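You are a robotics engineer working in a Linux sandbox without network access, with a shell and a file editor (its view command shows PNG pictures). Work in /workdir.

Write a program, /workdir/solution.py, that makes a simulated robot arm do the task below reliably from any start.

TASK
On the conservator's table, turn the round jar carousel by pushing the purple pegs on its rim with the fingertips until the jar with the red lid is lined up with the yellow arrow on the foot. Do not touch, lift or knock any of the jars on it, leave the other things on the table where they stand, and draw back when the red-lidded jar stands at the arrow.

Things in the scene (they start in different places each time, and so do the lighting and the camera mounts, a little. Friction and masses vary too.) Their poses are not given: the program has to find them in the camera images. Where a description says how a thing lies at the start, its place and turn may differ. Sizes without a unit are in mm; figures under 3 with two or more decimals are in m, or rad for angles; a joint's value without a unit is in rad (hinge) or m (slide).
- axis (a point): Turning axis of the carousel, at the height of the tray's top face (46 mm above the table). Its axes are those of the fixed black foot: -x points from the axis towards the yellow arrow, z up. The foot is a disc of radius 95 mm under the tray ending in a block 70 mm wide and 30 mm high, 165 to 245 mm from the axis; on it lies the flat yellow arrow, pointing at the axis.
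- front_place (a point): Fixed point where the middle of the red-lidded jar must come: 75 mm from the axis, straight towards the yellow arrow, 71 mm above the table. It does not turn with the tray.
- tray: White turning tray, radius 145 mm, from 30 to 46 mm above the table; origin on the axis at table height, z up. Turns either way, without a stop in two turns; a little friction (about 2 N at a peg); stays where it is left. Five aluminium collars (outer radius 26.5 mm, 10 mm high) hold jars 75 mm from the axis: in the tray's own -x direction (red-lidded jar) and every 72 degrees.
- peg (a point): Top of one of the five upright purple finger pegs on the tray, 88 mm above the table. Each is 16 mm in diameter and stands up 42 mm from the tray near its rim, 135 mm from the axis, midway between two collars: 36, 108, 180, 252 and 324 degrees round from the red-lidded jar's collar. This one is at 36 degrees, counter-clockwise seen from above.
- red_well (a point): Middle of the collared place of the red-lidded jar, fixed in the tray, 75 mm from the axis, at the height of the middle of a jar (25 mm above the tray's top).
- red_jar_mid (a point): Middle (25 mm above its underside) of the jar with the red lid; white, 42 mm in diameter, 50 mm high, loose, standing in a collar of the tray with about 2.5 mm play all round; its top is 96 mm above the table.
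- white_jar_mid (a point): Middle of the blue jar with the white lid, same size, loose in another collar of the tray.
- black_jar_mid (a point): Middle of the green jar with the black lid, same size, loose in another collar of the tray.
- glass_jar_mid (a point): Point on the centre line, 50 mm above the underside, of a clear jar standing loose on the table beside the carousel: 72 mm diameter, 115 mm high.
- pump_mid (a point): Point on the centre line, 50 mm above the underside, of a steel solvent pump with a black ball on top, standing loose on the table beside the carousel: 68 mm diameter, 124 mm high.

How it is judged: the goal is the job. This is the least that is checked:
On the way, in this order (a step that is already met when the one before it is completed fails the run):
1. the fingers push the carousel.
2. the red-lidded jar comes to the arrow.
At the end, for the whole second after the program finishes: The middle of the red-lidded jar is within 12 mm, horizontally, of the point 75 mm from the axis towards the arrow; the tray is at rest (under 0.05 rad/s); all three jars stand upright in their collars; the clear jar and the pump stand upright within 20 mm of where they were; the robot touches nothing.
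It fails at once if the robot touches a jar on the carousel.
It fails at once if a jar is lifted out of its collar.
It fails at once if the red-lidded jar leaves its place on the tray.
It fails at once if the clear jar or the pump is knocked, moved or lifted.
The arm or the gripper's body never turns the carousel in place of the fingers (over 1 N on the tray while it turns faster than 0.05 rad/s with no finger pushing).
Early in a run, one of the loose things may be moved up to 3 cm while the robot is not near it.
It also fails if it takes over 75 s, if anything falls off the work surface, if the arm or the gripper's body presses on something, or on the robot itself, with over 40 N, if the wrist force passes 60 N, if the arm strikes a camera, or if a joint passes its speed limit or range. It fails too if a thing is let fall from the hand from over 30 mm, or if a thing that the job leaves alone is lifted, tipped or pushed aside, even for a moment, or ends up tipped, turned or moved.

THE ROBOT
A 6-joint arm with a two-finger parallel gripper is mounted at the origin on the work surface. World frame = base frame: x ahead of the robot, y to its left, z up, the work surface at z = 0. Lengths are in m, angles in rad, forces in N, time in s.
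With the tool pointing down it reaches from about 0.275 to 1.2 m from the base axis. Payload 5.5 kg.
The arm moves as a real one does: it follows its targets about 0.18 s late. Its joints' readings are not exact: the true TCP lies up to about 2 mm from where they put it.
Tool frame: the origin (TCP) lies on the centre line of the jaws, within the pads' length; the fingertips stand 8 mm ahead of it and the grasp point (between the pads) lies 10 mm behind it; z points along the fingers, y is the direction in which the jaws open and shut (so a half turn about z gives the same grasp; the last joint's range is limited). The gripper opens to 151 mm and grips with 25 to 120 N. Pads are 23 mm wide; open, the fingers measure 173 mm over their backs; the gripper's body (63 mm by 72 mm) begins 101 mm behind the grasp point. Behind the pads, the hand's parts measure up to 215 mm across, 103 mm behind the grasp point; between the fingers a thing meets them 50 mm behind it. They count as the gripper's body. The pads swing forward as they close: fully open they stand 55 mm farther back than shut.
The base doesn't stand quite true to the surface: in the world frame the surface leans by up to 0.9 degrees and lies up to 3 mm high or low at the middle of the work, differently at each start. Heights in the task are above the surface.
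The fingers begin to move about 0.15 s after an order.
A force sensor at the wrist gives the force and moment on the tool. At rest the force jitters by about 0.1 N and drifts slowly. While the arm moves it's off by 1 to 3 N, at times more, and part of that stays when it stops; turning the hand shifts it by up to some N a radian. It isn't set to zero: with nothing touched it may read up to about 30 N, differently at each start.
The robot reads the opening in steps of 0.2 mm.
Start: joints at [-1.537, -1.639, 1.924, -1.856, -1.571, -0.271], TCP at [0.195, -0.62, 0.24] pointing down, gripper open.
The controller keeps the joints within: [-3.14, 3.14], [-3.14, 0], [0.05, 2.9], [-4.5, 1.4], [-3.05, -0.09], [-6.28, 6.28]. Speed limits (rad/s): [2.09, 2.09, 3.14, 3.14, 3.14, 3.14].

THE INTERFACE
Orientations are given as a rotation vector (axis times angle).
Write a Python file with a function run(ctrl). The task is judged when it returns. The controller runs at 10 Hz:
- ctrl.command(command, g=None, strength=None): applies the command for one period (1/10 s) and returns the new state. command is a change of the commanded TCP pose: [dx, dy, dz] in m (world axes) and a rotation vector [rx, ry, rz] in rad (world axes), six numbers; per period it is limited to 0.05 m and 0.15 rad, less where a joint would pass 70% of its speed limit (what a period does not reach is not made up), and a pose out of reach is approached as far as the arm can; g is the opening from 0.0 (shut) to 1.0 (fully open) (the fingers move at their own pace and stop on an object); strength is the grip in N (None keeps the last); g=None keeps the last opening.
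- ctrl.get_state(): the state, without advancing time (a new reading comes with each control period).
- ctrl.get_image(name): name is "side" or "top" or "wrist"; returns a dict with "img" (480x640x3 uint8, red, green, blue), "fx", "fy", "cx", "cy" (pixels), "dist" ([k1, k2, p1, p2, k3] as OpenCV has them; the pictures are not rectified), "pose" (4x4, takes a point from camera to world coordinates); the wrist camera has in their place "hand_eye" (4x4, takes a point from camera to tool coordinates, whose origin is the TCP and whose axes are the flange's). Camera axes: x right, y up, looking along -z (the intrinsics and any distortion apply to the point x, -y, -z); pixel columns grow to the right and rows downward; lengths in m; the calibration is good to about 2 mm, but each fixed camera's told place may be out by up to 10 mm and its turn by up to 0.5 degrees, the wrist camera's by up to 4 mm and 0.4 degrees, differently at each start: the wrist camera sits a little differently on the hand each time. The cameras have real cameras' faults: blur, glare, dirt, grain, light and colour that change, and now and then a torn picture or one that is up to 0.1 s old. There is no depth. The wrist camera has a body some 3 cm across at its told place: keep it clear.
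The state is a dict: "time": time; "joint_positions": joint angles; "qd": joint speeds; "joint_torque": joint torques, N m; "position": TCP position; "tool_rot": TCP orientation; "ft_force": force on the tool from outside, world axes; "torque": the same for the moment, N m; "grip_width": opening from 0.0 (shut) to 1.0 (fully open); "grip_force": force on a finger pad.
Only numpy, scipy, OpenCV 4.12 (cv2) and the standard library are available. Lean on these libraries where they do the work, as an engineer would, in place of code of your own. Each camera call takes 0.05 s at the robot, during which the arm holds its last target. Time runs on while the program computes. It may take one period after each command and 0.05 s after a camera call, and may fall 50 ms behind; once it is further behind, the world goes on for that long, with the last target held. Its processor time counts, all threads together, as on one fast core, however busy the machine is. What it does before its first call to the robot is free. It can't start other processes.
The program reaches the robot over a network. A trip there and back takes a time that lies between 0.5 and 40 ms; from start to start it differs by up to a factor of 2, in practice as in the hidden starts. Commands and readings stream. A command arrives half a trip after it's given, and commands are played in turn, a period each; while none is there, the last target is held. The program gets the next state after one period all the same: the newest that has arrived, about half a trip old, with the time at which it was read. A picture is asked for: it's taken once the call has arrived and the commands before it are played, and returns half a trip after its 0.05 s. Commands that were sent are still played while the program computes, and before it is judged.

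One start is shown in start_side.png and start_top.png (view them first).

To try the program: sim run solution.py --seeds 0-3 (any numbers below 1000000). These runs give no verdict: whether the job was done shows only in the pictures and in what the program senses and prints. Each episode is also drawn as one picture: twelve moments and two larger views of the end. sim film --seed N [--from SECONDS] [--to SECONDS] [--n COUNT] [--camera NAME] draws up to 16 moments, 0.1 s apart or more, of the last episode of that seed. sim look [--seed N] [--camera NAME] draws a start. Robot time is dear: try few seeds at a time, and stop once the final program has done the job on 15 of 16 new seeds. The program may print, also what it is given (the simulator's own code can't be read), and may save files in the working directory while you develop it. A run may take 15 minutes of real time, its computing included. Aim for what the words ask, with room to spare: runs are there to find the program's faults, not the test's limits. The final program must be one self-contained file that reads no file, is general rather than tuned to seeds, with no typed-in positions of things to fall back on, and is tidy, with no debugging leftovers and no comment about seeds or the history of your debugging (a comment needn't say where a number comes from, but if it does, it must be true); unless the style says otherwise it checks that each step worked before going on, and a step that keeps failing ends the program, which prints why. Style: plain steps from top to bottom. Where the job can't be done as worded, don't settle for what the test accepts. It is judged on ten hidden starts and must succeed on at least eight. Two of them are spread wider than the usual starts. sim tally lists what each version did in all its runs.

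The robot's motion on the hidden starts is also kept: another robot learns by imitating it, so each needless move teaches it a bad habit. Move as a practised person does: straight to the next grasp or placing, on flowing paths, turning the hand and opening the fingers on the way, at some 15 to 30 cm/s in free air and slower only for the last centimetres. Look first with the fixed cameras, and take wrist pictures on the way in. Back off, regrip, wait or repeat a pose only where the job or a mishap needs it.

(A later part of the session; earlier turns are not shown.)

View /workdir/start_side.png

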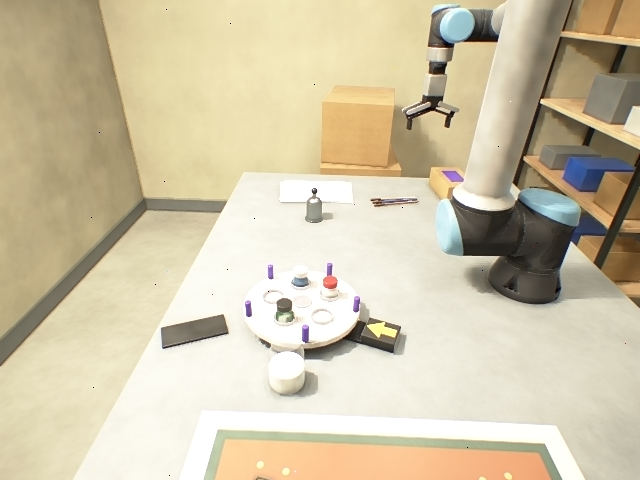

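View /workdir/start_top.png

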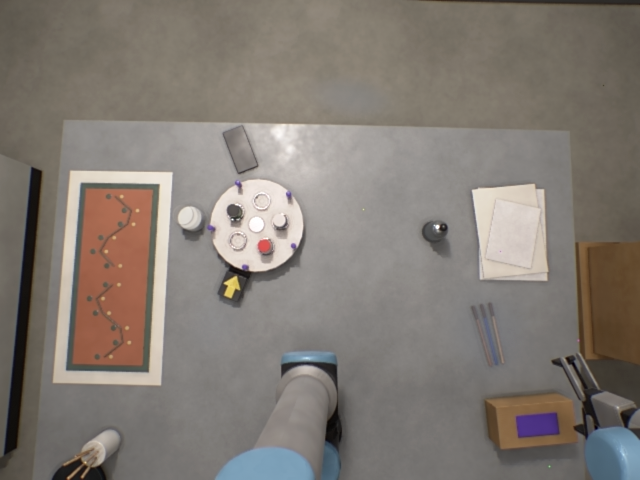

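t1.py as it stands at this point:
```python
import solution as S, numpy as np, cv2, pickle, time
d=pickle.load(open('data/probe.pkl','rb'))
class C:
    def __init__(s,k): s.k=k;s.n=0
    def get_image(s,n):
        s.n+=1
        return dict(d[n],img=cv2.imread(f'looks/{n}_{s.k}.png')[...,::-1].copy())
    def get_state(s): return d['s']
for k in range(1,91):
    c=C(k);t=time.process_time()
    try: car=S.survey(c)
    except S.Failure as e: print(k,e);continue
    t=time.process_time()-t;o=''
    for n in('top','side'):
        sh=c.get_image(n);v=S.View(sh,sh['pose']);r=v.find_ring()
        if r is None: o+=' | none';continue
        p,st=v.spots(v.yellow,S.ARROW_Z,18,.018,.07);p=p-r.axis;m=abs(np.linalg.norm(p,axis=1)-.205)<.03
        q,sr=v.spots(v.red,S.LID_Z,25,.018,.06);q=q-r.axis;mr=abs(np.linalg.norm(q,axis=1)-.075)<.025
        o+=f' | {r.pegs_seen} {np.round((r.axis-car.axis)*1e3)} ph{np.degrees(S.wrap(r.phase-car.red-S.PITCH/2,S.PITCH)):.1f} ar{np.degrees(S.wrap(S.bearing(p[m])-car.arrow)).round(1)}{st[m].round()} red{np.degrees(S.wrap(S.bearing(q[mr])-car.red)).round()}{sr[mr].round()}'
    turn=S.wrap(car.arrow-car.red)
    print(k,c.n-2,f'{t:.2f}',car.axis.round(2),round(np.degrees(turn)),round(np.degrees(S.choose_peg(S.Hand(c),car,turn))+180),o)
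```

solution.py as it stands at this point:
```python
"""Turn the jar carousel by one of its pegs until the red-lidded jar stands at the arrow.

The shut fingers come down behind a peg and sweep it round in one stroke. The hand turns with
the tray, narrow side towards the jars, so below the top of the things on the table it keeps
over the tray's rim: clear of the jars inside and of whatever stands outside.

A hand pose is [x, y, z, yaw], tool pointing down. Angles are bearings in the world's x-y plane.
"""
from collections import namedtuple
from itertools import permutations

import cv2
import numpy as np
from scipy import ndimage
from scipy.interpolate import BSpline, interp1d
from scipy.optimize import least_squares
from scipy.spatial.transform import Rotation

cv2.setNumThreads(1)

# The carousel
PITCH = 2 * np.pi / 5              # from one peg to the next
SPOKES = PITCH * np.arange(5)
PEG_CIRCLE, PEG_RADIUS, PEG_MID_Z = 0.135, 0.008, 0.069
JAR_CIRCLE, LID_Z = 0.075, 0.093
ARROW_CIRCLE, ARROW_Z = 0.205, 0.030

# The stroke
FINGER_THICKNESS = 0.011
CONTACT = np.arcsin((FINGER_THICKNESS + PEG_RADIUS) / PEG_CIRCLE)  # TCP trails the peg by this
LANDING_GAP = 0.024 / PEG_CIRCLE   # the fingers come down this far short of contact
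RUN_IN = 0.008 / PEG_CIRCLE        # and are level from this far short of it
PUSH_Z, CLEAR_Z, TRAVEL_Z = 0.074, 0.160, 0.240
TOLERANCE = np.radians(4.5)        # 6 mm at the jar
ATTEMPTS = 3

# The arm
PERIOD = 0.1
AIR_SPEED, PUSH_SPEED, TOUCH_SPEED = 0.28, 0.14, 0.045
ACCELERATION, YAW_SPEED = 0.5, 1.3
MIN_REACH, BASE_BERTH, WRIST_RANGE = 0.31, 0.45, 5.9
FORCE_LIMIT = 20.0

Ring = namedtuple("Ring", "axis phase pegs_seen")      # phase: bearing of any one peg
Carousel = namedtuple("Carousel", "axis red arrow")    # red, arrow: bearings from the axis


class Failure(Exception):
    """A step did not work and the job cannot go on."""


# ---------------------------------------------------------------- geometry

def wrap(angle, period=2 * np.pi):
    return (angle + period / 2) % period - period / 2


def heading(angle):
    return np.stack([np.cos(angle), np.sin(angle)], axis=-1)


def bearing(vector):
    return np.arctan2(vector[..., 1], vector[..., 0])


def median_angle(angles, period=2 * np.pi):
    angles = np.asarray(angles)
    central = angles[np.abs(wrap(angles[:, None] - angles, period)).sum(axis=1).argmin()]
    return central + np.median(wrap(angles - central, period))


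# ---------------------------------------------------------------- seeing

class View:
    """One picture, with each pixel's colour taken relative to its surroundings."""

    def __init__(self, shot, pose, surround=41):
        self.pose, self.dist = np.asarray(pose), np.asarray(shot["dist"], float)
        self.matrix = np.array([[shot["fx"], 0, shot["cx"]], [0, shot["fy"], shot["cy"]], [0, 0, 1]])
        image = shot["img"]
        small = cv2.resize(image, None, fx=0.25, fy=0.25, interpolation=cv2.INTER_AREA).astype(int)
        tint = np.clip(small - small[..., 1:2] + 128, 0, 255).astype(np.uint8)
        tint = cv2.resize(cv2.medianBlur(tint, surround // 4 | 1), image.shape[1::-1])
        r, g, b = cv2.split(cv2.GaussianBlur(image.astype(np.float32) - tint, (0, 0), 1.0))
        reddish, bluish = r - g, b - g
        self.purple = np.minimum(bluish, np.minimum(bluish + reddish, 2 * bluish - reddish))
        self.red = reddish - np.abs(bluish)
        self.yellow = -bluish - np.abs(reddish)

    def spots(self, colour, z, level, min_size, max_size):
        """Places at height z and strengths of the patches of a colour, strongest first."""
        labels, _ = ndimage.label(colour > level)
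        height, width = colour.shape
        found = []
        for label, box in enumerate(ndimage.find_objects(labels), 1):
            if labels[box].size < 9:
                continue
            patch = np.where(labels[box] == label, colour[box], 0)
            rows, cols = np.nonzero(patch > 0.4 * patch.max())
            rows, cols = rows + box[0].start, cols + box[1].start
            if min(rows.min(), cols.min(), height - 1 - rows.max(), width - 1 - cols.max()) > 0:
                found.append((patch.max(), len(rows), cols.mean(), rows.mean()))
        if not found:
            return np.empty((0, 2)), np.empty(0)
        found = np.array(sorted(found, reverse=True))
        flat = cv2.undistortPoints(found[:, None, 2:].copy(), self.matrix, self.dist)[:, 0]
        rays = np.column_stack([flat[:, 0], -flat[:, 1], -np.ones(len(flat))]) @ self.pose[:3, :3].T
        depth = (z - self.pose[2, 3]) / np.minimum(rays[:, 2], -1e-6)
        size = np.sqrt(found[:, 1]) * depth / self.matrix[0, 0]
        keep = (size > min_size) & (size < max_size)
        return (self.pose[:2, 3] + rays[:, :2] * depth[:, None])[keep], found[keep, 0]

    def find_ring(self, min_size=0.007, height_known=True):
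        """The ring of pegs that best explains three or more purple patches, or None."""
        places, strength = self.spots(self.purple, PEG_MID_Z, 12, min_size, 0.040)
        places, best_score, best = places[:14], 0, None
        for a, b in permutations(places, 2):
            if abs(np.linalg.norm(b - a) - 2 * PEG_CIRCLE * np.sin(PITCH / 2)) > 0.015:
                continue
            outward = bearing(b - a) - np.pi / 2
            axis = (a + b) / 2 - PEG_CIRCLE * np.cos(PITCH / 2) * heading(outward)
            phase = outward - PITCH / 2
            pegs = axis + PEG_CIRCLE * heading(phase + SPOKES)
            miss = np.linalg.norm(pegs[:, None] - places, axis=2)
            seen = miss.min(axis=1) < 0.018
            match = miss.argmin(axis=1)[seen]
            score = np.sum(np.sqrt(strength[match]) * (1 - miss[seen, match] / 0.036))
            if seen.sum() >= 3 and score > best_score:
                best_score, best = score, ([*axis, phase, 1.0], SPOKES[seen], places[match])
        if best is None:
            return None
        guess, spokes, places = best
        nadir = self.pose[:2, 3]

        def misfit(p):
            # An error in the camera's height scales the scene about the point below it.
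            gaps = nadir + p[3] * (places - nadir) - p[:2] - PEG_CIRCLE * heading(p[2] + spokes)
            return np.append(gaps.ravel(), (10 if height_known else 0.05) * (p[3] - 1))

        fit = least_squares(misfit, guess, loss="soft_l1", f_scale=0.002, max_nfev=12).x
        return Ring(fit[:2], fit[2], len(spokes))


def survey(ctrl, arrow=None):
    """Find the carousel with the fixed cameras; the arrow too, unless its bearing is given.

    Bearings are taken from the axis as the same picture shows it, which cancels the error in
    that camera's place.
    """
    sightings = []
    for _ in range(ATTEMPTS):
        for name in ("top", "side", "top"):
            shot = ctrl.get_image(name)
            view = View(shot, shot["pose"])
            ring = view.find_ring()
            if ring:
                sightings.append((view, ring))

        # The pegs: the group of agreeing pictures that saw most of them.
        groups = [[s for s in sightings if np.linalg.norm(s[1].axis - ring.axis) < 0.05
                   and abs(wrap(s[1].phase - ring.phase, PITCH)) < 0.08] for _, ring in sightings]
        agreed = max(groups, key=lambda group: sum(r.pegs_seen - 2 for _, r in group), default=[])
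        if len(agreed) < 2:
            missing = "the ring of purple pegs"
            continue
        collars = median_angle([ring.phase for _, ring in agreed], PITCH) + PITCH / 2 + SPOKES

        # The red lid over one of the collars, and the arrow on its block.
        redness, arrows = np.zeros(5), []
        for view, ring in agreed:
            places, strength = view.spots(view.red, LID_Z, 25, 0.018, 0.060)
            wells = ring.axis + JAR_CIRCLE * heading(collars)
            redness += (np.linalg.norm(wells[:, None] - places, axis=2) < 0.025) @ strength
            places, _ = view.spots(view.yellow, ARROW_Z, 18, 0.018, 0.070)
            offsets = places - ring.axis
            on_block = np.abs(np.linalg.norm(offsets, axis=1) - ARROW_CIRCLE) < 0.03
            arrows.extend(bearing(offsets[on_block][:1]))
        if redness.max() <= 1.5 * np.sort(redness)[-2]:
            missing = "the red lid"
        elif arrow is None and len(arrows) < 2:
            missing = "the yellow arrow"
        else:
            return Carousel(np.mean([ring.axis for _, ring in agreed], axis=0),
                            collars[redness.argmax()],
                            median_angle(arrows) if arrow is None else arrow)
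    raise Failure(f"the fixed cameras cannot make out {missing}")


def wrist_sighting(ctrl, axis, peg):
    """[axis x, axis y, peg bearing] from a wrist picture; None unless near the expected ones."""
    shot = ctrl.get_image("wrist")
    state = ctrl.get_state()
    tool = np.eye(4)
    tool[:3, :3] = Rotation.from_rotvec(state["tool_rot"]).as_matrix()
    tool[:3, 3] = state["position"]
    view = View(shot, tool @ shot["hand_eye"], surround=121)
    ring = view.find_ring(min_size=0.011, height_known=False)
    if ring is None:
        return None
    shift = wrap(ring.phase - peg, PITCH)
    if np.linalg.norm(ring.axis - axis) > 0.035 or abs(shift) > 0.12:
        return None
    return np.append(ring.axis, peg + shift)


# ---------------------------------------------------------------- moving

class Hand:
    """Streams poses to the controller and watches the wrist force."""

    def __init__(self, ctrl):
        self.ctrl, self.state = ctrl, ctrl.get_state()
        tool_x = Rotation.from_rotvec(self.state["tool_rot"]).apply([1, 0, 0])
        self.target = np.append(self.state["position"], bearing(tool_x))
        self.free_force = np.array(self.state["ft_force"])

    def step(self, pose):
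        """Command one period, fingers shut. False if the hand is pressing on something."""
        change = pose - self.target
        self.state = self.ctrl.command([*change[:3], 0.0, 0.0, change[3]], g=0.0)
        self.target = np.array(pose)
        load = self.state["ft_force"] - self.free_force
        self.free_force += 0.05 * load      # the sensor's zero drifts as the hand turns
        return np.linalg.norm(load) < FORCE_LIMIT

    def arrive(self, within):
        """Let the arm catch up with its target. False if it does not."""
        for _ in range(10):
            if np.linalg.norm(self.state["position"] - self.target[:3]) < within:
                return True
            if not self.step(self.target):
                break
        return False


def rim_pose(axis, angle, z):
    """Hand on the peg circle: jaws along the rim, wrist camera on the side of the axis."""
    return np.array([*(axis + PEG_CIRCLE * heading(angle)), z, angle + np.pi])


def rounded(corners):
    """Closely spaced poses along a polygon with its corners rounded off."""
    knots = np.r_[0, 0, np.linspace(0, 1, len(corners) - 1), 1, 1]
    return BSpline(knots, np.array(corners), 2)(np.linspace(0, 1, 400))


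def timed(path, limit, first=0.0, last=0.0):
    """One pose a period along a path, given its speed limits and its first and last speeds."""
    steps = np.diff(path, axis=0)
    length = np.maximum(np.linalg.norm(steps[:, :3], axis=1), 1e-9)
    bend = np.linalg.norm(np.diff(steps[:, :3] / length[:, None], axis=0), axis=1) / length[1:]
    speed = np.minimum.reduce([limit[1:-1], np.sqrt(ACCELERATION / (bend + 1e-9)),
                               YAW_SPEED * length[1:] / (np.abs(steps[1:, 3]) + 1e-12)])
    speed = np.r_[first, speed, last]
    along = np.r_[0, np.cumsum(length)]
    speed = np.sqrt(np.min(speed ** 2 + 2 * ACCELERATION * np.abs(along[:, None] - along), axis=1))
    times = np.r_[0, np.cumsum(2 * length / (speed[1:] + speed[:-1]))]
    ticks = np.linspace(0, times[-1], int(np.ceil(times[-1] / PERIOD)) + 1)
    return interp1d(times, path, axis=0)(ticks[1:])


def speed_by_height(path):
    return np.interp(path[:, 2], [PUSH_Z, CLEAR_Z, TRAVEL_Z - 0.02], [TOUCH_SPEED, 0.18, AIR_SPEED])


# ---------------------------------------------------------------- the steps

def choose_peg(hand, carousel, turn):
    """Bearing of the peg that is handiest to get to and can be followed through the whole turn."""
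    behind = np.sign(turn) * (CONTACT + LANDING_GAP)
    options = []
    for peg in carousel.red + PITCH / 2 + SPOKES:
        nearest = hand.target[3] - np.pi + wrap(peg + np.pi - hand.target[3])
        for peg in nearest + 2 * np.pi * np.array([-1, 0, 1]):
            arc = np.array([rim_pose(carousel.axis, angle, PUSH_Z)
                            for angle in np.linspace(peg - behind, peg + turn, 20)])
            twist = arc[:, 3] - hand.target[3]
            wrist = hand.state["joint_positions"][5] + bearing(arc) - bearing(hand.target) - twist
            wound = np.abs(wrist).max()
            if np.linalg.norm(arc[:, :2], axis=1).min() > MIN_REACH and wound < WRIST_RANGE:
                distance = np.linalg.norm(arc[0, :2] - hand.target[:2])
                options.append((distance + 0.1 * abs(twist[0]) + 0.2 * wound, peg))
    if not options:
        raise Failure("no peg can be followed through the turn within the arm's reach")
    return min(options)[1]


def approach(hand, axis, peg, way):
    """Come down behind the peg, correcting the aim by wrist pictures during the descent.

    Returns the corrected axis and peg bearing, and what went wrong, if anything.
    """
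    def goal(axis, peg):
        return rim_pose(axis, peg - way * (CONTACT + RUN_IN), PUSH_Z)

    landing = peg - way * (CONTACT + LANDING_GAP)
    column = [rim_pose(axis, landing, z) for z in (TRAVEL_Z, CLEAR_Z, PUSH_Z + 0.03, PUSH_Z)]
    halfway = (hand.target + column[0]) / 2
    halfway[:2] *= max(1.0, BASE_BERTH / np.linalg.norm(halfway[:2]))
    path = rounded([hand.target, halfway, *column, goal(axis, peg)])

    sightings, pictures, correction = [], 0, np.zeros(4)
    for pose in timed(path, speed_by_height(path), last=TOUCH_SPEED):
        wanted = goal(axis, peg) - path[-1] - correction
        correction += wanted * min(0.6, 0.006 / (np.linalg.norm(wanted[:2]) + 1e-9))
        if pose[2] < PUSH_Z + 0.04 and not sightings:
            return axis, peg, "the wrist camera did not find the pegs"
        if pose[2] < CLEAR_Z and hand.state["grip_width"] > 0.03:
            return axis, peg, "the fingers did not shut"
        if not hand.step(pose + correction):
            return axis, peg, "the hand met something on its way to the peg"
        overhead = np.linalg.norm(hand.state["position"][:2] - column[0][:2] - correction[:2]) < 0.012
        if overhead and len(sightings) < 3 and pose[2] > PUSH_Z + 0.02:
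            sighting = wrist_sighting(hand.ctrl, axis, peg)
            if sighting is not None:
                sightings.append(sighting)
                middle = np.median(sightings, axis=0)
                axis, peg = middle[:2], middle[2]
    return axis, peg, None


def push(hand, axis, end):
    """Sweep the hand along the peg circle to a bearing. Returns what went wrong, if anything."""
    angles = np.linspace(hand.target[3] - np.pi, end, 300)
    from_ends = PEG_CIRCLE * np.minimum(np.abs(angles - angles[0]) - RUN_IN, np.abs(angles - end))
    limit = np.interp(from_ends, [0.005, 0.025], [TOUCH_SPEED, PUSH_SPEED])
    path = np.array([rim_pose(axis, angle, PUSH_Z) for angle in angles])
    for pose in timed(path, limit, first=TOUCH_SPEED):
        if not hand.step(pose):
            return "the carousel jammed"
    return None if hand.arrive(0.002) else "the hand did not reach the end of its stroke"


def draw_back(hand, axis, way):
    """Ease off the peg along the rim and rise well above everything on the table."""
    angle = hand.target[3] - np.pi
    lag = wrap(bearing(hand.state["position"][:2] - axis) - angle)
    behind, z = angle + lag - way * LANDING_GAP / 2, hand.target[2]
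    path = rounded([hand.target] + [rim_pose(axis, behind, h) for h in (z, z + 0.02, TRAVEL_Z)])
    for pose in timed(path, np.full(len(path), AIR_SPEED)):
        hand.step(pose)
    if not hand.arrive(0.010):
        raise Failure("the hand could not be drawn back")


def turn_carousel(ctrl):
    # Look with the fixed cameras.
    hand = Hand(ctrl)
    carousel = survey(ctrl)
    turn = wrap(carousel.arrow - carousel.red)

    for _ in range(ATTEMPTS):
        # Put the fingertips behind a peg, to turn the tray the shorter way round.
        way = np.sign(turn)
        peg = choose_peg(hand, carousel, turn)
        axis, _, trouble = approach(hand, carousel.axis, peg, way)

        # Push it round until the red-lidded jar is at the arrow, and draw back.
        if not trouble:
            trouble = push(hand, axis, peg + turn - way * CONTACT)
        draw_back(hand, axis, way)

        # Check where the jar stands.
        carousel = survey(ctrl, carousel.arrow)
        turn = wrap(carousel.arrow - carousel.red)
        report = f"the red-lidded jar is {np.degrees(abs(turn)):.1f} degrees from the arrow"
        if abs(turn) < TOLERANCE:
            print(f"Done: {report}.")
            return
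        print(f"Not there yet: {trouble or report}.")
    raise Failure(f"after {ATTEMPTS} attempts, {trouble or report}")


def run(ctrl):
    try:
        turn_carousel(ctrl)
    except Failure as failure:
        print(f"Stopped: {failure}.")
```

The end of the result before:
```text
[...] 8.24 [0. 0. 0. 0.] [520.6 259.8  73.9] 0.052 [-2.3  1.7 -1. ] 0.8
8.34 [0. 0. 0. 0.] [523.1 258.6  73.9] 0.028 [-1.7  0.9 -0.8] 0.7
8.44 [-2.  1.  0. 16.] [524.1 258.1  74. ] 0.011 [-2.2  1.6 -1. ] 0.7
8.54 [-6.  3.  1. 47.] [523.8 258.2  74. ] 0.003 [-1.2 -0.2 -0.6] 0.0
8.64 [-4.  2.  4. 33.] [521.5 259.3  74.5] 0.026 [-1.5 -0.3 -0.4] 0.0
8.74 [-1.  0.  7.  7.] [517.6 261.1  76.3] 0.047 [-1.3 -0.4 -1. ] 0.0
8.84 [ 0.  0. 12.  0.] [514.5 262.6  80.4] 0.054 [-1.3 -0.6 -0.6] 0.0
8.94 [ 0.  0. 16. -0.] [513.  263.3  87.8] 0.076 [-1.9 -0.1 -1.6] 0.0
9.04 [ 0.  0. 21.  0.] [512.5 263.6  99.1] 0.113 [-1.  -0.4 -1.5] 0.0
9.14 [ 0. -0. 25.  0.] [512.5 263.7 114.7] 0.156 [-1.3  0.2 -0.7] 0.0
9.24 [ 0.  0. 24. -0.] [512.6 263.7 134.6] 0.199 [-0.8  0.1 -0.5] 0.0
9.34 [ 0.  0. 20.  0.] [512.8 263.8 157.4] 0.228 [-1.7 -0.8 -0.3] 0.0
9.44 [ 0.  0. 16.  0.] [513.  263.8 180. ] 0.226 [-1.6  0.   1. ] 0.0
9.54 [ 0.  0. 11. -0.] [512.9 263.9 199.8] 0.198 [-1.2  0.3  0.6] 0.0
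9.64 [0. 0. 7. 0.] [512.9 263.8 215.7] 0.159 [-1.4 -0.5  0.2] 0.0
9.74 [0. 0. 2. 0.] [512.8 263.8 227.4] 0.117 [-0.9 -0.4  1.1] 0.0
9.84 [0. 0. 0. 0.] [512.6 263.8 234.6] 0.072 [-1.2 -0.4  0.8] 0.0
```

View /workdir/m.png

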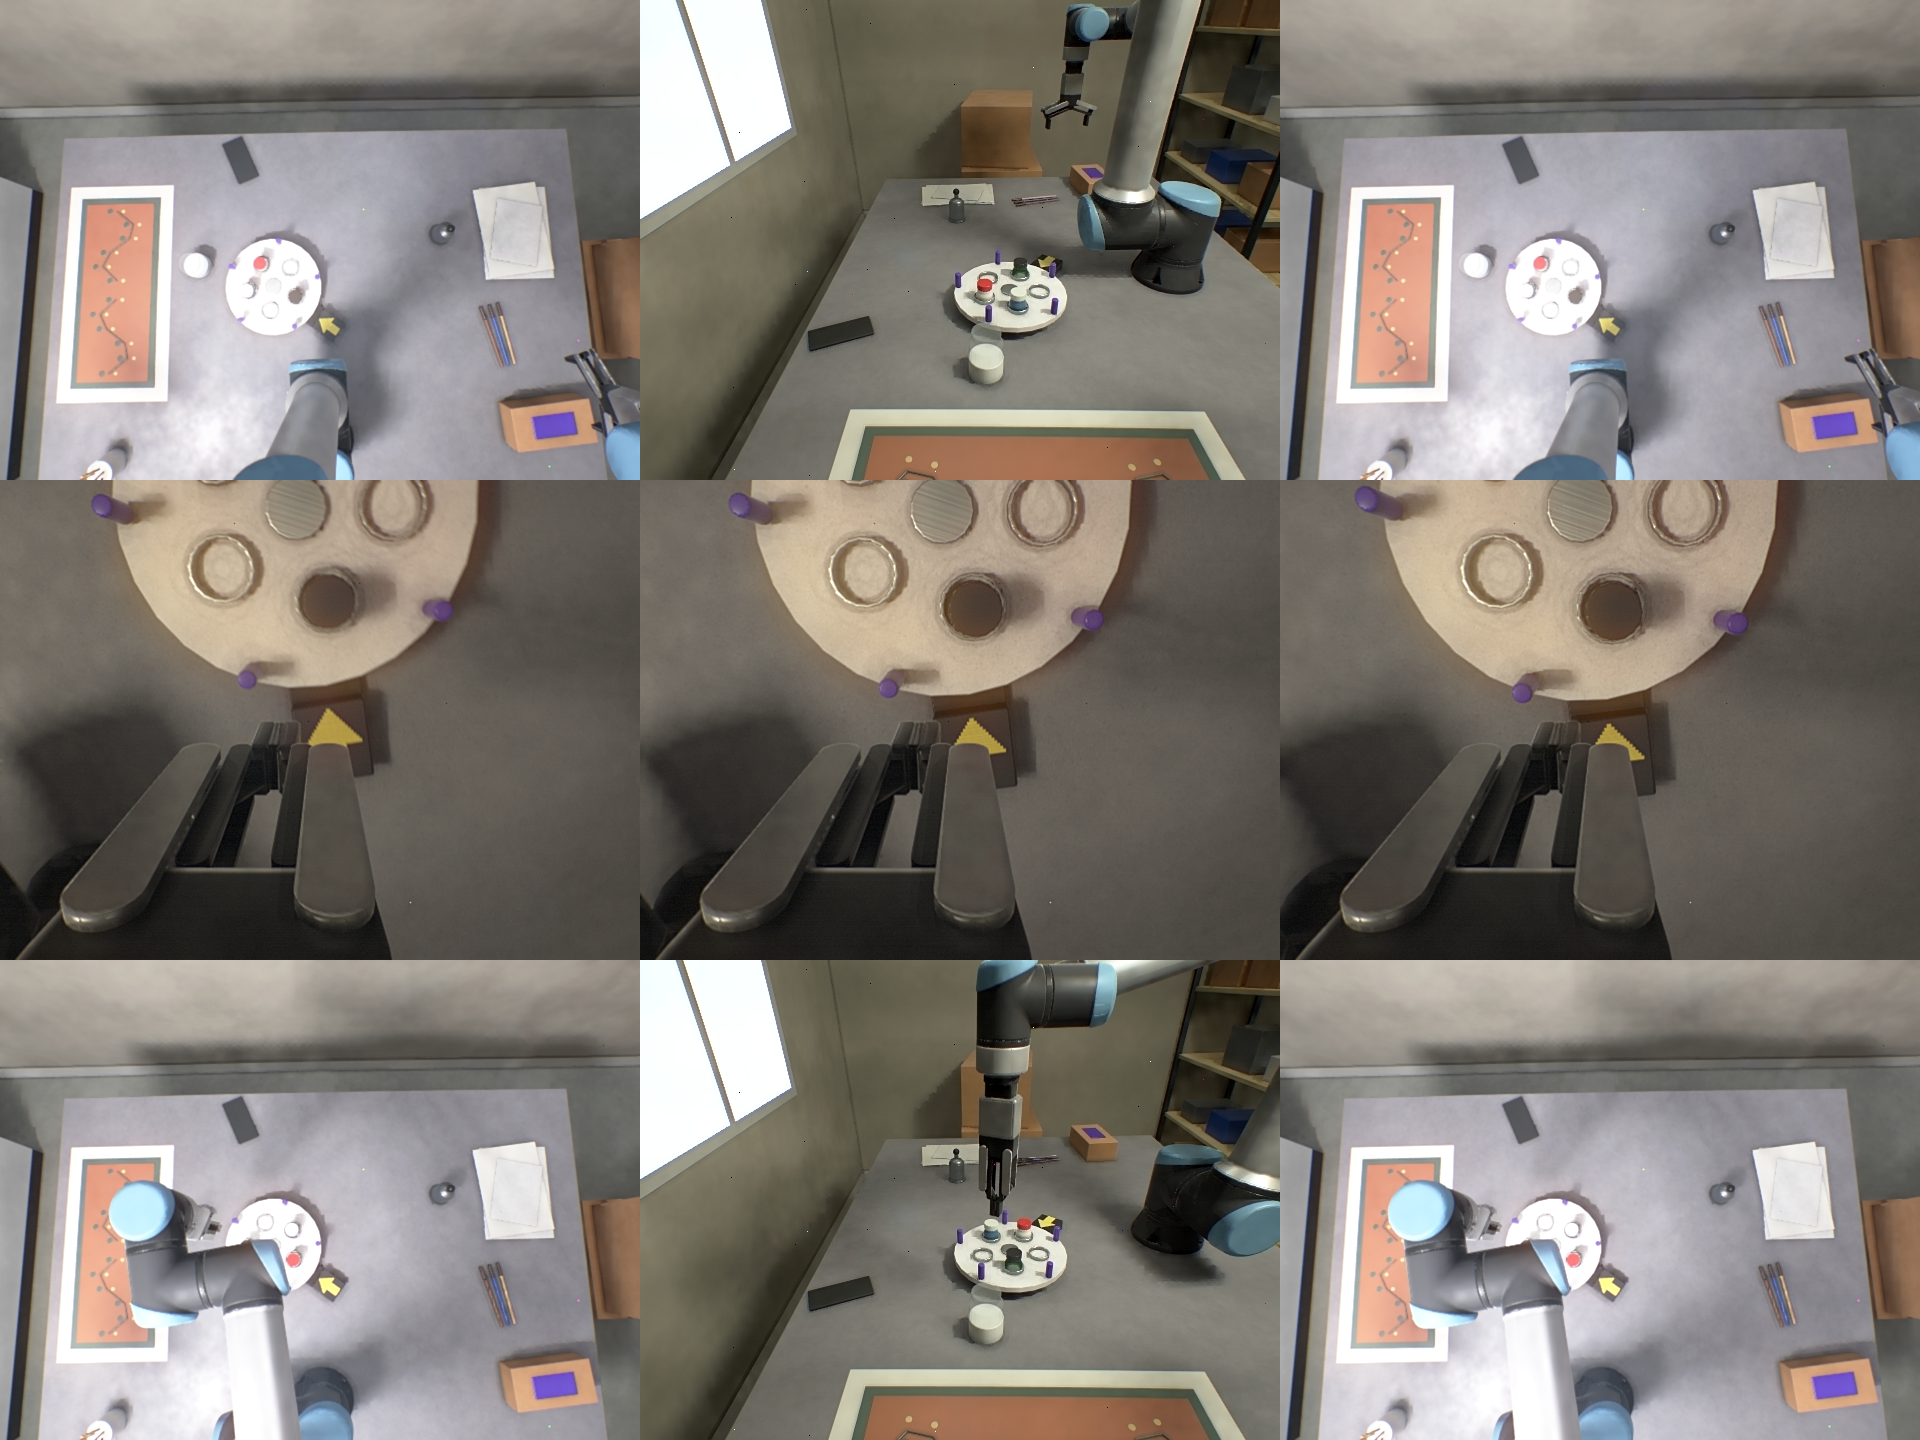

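```bash
cd /workdir; python3 - <<'E'
s=open('solution.py').read()
def between(a,b,new):
    global s
    i=s.index(a);j=s.index(b,i);s=s[:i]+new+s[j:]
between("    def find_ring(","def survey(",'''    def find_ring(self):
        """The ring of pegs that best explains three or more purple patches, or None."""
        places, strength = self.spots(self.purple, PEG_MID_Z, 12, 0.007, 0.040)
        places, best_score, best = places[:14], 0, None
        for a, b in permutations(places, 2):
            if abs(np.linalg.norm(b - a) - 2 * PEG_CIRCLE * np.sin(PITCH / 2)) > 0.015:
                continue
            outward = bearing(b - a) - np.pi / 2
            axis = (a + b) / 2 - PEG_CIRCLE * np.cos(PITCH / 2) * heading(outward)
            phase = outward - PITCH / 2
            spokes, match, miss = match_pegs(places, axis, phase, 0.018)
            score = np.sum(np.sqrt(strength[match]) * (1 - miss / 0.036))
            if len(spokes) >= 3 and score > best_score:
                best_score, best = score, (places[match], spokes, axis, phase)
        return fit_ring(*best) if best else None


def match_pegs(places, axis, phase, within):
    """The expected pegs that have a patch near: spoke angles, strongest patches, distances."""
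    pegs = axis + PEG_CIRCLE * heading(phase + SPOKES)
    miss = np.linalg.norm(pegs[:, None] - places, axis=2)
    peg, patch = np.nonzero(miss < within)
    peg, first = np.unique(peg, return_index=True)
    return SPOKES[peg], patch[first], miss[peg, patch[first]]


def fit_ring(places, spokes, axis, phase):
    """Fit the ring to the places of the pegs on the given spokes, from a first guess."""
    def gaps(p):
        return (places - p[:2] - PEG_CIRCLE * heading(p[2] + spokes)).ravel()

    fit = least_squares(gaps, [*axis, phase], loss="soft_l1", f_scale=0.002, max_nfev=20)
    return Ring(fit.x[:2], fit.x[2], len(spokes), np.abs(fit.fun).max())


''')
s=s.replace('''"axis phase pegs_seen")      # phase''','''"axis phase pegs_seen misfit")  # phase''').replace('''"axis red arrow")    #''','''"axis red arrow")       #''')
between('''    ring = view.find_ring(min_size''','''# ---------------------------------------------------------------- moving''','''    places, _ = view.spots(view.purple, PEG_MID_Z, 12, 0.011, 0.035)
    spokes, match, _ = match_pegs(places, axis, peg, 0.035)
    if len(spokes) < 2:
        return None
    ring = fit_ring(places[match], spokes, axis, peg)
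    if ring.misfit > 0.007 or abs(ring.phase - peg) > 0.07:
        return None
    return np.append(ring.axis, ring.phase)


''')
between("    halfway[:2] *=","    path = rounded([hand.target, halfway",'''    berth = min(BASE_BERTH, np.linalg.norm([hand.target[:2], column[0][:2]], axis=1).mean())
    halfway[:2] *= max(1.0, berth / np.linalg.norm(halfway[:2]))
''')
s=s.replace("sightings, pictures, correction = [], 0, np.zeros(4)","sightings, correction = [], np.zeros(4)")
between("        if pose[2] < PUSH_Z + 0.04 and","        if pose[2] < CLEAR_Z and","")
between("        overhead =","            sighting = wrist",'''        aside = np.linalg.norm((hand.state["position"] - column[0][:3] - correction[:3])[:2])
        if aside < 0.008 and len(sightings) < 3 and pose[2] > PUSH_Z + 0.03:
''')
between('''    for pose in timed(path, limit, first''','''    for pose in timed(path, np.full''','''    last_felt = hand.state["position"]
    for pose in timed(path, limit, first=TOUCH_SPEED):
        if not hand.step(pose):
            return "the carousel jammed"
        if hand.state["grip_force"] > PAD_TOUCH:
            last_felt = hand.state["position"]
        if np.linalg.norm(hand.state["position"] - last_felt) > 0.06:
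            return "the fingers lost the peg"
    return None if hand.arrive(0.002) else "the hand did not reach the end of its stroke"


def draw_back(hand, way):
    """Ease off the peg along the rim and rise well above everything on the table."""
    z, yaw = hand.target[2:]
    behind = hand.state["position"][:2] + 0.012 * heading(yaw + way * np.pi / 2)
    heights = z + np.array([0, 0.15, 1]) * (TRAVEL_Z - z)
    path = rounded([hand.target] + [[*behind, height, yaw] for height in heights])
''')
s=s.replace("draw_back(hand, axis, way)","draw_back(hand, way)").replace("FORCE_LIMIT = 20.0","FORCE_LIMIT, PAD_TOUCH = 20.0, 0.1")
open('solution.py','w').write(s)
E
cat > an.py <<'E'
import pickle,sys,numpy as np,solution as S
np.set_printoptions(suppress=True,linewidth=200,legacy='1.25')
for f in sys.argv[1:]:
    log,imgs=pickle.load(open(f,'rb'));print(f)
    for n,sh,st in imgs:
        if n=='wrist':continue
        v=S.View(sh,sh['pose']);r=v.find_ring()
        if r is None: print('  ',n,'none');continue
        p,st=v.spots(v.yellow,S.ARROW_Z,18,.018,.07);p=p-r.axis;m=abs(np.linalg.norm(p,axis=1)-.205)<.03
        q,sr=v.spots(v.red,S.LID_Z,25,.018,.06);q=q-r.axis;mr=abs(np.linalg.norm(q,axis=1)-.075)<.025
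        print('  ',n,r.pegs_seen,(r.axis*1e3).round(1),'ph',round(np.degrees(r.phase)%72,1),'mis',round(r.misfit*1e3,1),'ar',np.degrees(S.bearing(p[m])).round(1),np.linalg.norm(p[m],axis=1).round(3),'red',np.degrees(S.bearing(q[mr])).round(1))
E
python3 t1.py | grep -v '^[0-9]* 3 '; cat solution.py tail.py > dev.py; for s in 4 11 37 78; do sim run dev.py --seeds $s; done | tee o.txt; python3 an.py data/r378461.pkl data/r421469.pkl $(grep -o 'data/r.*pkl' o.txt)
```

```text
seed 4: ran (9.73 s)
  peaks (forces smoothed over 0.04 s; joint_speed as a share of its limit): {'wrist_N': 3.42, 'joint_speed': 0.42}
  printed:
    survey 0.23 (array([604.7, -45.9]), -106.0, 165.3)
    choose_peg 0.23 -142.0
    wrist_sighting 3.01 (0.204, array([ 606.9,  -46.5, -140.3]))
    wrist_sighting 3.19 (0.189, array([ 607.2,  -49. , -140.5]))
    wrist_sighting 3.38 (0.172, array([ 607.9,  -49.8, -140.4]))
    survey 8.42 (array([604.5, -45.3]), 165.7, 165.3)
    Done: the red-lidded jar is 0.4 degrees from the arrow.
    data/r947904.pkl
seed 4 drawn, picture: /workdir/pics/film_4_4.png
1 run
seed 11: ran (9.36 s)
  peaks (forces smoothed over 0.04 s; joint_speed as a share of its limit): {'wrist_N': 3.41, 'joint_speed': 0.44}
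  printed:
    survey 0.23 (array([535.7, -86.2]), 222.9, 146.6)
    choose_peg 0.23 -173.1
    wrist_sighting 2.92 (0.192, array([ 537.9,  -85.1, -172. ]))
    wrist_sighting 3.11 (0.173, array([ 537. ,  -88.8, -172.4]))
    wrist_sighting 3.29 (0.156, array([ 537.8,  -89.3, -172.4]))
    survey 8.04 (array([536.4, -85.3]), 148.2, 146.6)
    Done: the red-lidded jar is 1.6 degrees from the arrow.
    data/r459092.pkl
seed 11 drawn, picture: /workdir/pics/film_5_11.png
1 run
seed 37: ran (9.63 s)
  peaks (forces smoothed over 0.04 s; joint_speed as a share of its limit): {'wrist_N': 3.51, 'joint_speed': 0.4}
  printed:
    survey 0.23 (array([600. , 102.5]), 260.9, -157.2)
    choose_peg 0.23 -135.1
    wrist_sighting 3.51 (0.193, array([ 594.6,  102.8, -134.8]))
    wrist_sighting 3.69 (0.175, array([ 594.3,  101.9, -134.9]))
    wrist_sighting 3.88 (0.157, array([ 594.2,  101.7, -134.9]))
    survey 8.32 (array([600.3, 102.3]), 203.5, -157.2)
    Done: the red-lidded jar is 0.7 degrees from the arrow.
    data/r656181.pkl
seed 37 drawn, picture: /workdir/pics/film_6_37.png
1 run
seed 78: ran (10.91 s)
  peaks (forces smoothed over 0.04 s; joint_speed as a share of its limit): {'wrist_N': 3.47, 'joint_speed': 0.45}
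  printed:
    survey 0.22 (array([481.8, 185.8]), -9.6, -140.2)
    choose_peg 0.22 -117.6
    wrist_sighting 3.6 (0.192, array([ 477.7,  176.7, -116.9]))
    wrist_sighting 3.78 (0.174, array([ 477.6,  174.4, -116.9]))
    wrist_sighting 3.97 (0.156, array([ 477.6,  174.4, -117. ]))
    survey 9.6 (array([481.6, 185.7]), -139.0, -140.2)
    Done: the red-lidded jar is 1.2 degrees from the arrow.
    data/r873805.pkl
seed 78 drawn, picture: /workdir/pics/film_7_78.png
1 run
data/r378461.pkl
   top 5 [455.3 149.8] ph 64.0 mis 2.0 ar [-126.8] [0.206] red [26.9]
   side 5 [461.3 135.7] ph 64.3 mis 2.9 ar [-124.8] [0.212] red [31.3]
   top 5 [455.3 149.8] ph 64.0 mis 2.0 ar [-126.8] [0.206] red [26.9]
   top 3 [456.2 150. ] ph 55.8 mis 1.9 ar [-126.9] [0.208] red [-124.]
   side 5 [461.5 135.3] ph 56.3 mis 2.3 ar [-125.8] [0.212] red [-125.5]
   top 3 [456.2 150.2] ph 55.7 mis 1.8 ar [-126.9] [0.208] red [-124.]
data/r421469.pkl
   top 5 [654.3  -6.6] ph 26.6 mis 2.7 ar [151.2] [0.209] red [-153.7]
   side 5 [652.2   7.8] ph 27.1 mis 7.0 ar [151.5] [0.205] red [-160.4]
   top 5 [654.4  -6.6] ph 26.6 mis 2.6 ar [151.3] [0.209] red [-153.5]
   top 4 [655.   -7.2] ph 44.5 mis 3.3 ar [] [] red [152.8]
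   side 5 [652.5   8.7] ph 44.4 mis 2.9 ar [151.8] [0.205] red [149.2]
   top 4 [655.1  -7.1] ph 44.3 mis 3.1 ar [] [] red [152.8]
data/r947904.pkl
   top 5 [603.8 -45. ] ph 2.0 mis 0.7 ar [165.3] [0.206] red [-107.2]
   side 5 [606.7 -47.8] ph 2.7 mis 3.9 ar [166.7] [0.201] red [-107.2]
   top 5 [603.6 -45. ] ph 2.0 mis 0.6 ar [165.2] [0.205] red [-107.]
   top 4 [603.6 -44.9] ph 57.7 mis 0.8 ar [165.5] [0.205] red [168.5]
   side 5 [606.4 -46.2] ph 58.8 mis 3.2 ar [167.3] [0.204] red [158.8]
   top 4 [603.5 -44.9] ph 57.7 mis 0.9 ar [165.5] [0.205] red [168.5]
data/r459092.pkl
   top 4 [528.7 -85.3] ph 42.9 mis 2.4 ar [146.4] [0.212] red [-135.3]
   side 5 [549.7 -87.9] ph 42.8 mis 3.4 ar [146.6] [0.205] red [-139.3]
   top 5 [528.6 -85.3] ph 42.9 mis 2.7 ar [146.7] [0.207] red [-135.7]
   top 4 [529.4 -85.2] ph 40.2 mis 1.4 ar [] [] red []
   side 5 [550.  -85.6] ph 40.3 mis 4.0 ar [146.6] [0.207] red [144.4]
   top 4 [529.9 -85.1] ph 40.2 mis 3.0 ar [] [] red [156.1]
data/r656181.pkl
   top 5 [600.5 102.8] ph 8.9 mis 1.9 ar [-157.3] [0.208] red [-99.8 -30.6 132.3]
   side 5 [598.7 101.9] ph 8.9 mis 9.2 ar [-156.2] [0.21] red [-99.4]
   top 5 [600.6 102.8] ph 8.8 mis 2.2 ar [-157.2] [0.208] red [-99.8 -31.2 131.6]
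   top 4 [601.  102.7] ph 23.5 mis 1.3 ar [-157.3] [0.209] red [-153.2  -86.6]
   side 5 [598.8 101.5] ph 23.4 mis 14.8 ar [-156.2] [0.21] red [-161.6]
   top 4 [601.1 102.7] ph 23.5 mis 1.4 ar [-157.3] [0.209] red [-153.2  -86.6]
data/r873805.pkl
   top 5 [484.7 182.7] ph 26.4 mis 2.8 ar [-140.2] [0.208] red [ -13.8 -146.6]
   side 5 [475.9 192. ] ph 26.3 mis 3.0 ar [-140.9] [0.204] red [-5.]
   top 5 [484.6 182.6] ph 26.4 mis 2.8 ar [-140.2] [0.208] red [ -13.7 -146.5]
   top 5 [484.3 182.1] ph 41.0 mis 2.8 ar [-140.2] [0.208] red [-137.    77.8]
   side 5 [476.4 192.8] ph 40.8 mis 4.0 ar [-140.4] [0.205] red [-142.4]
   top 5 [484.2 182.2] ph 41.0 mis 2.7 ar [-140.2] [0.208] red [-136.9   77.4]
```

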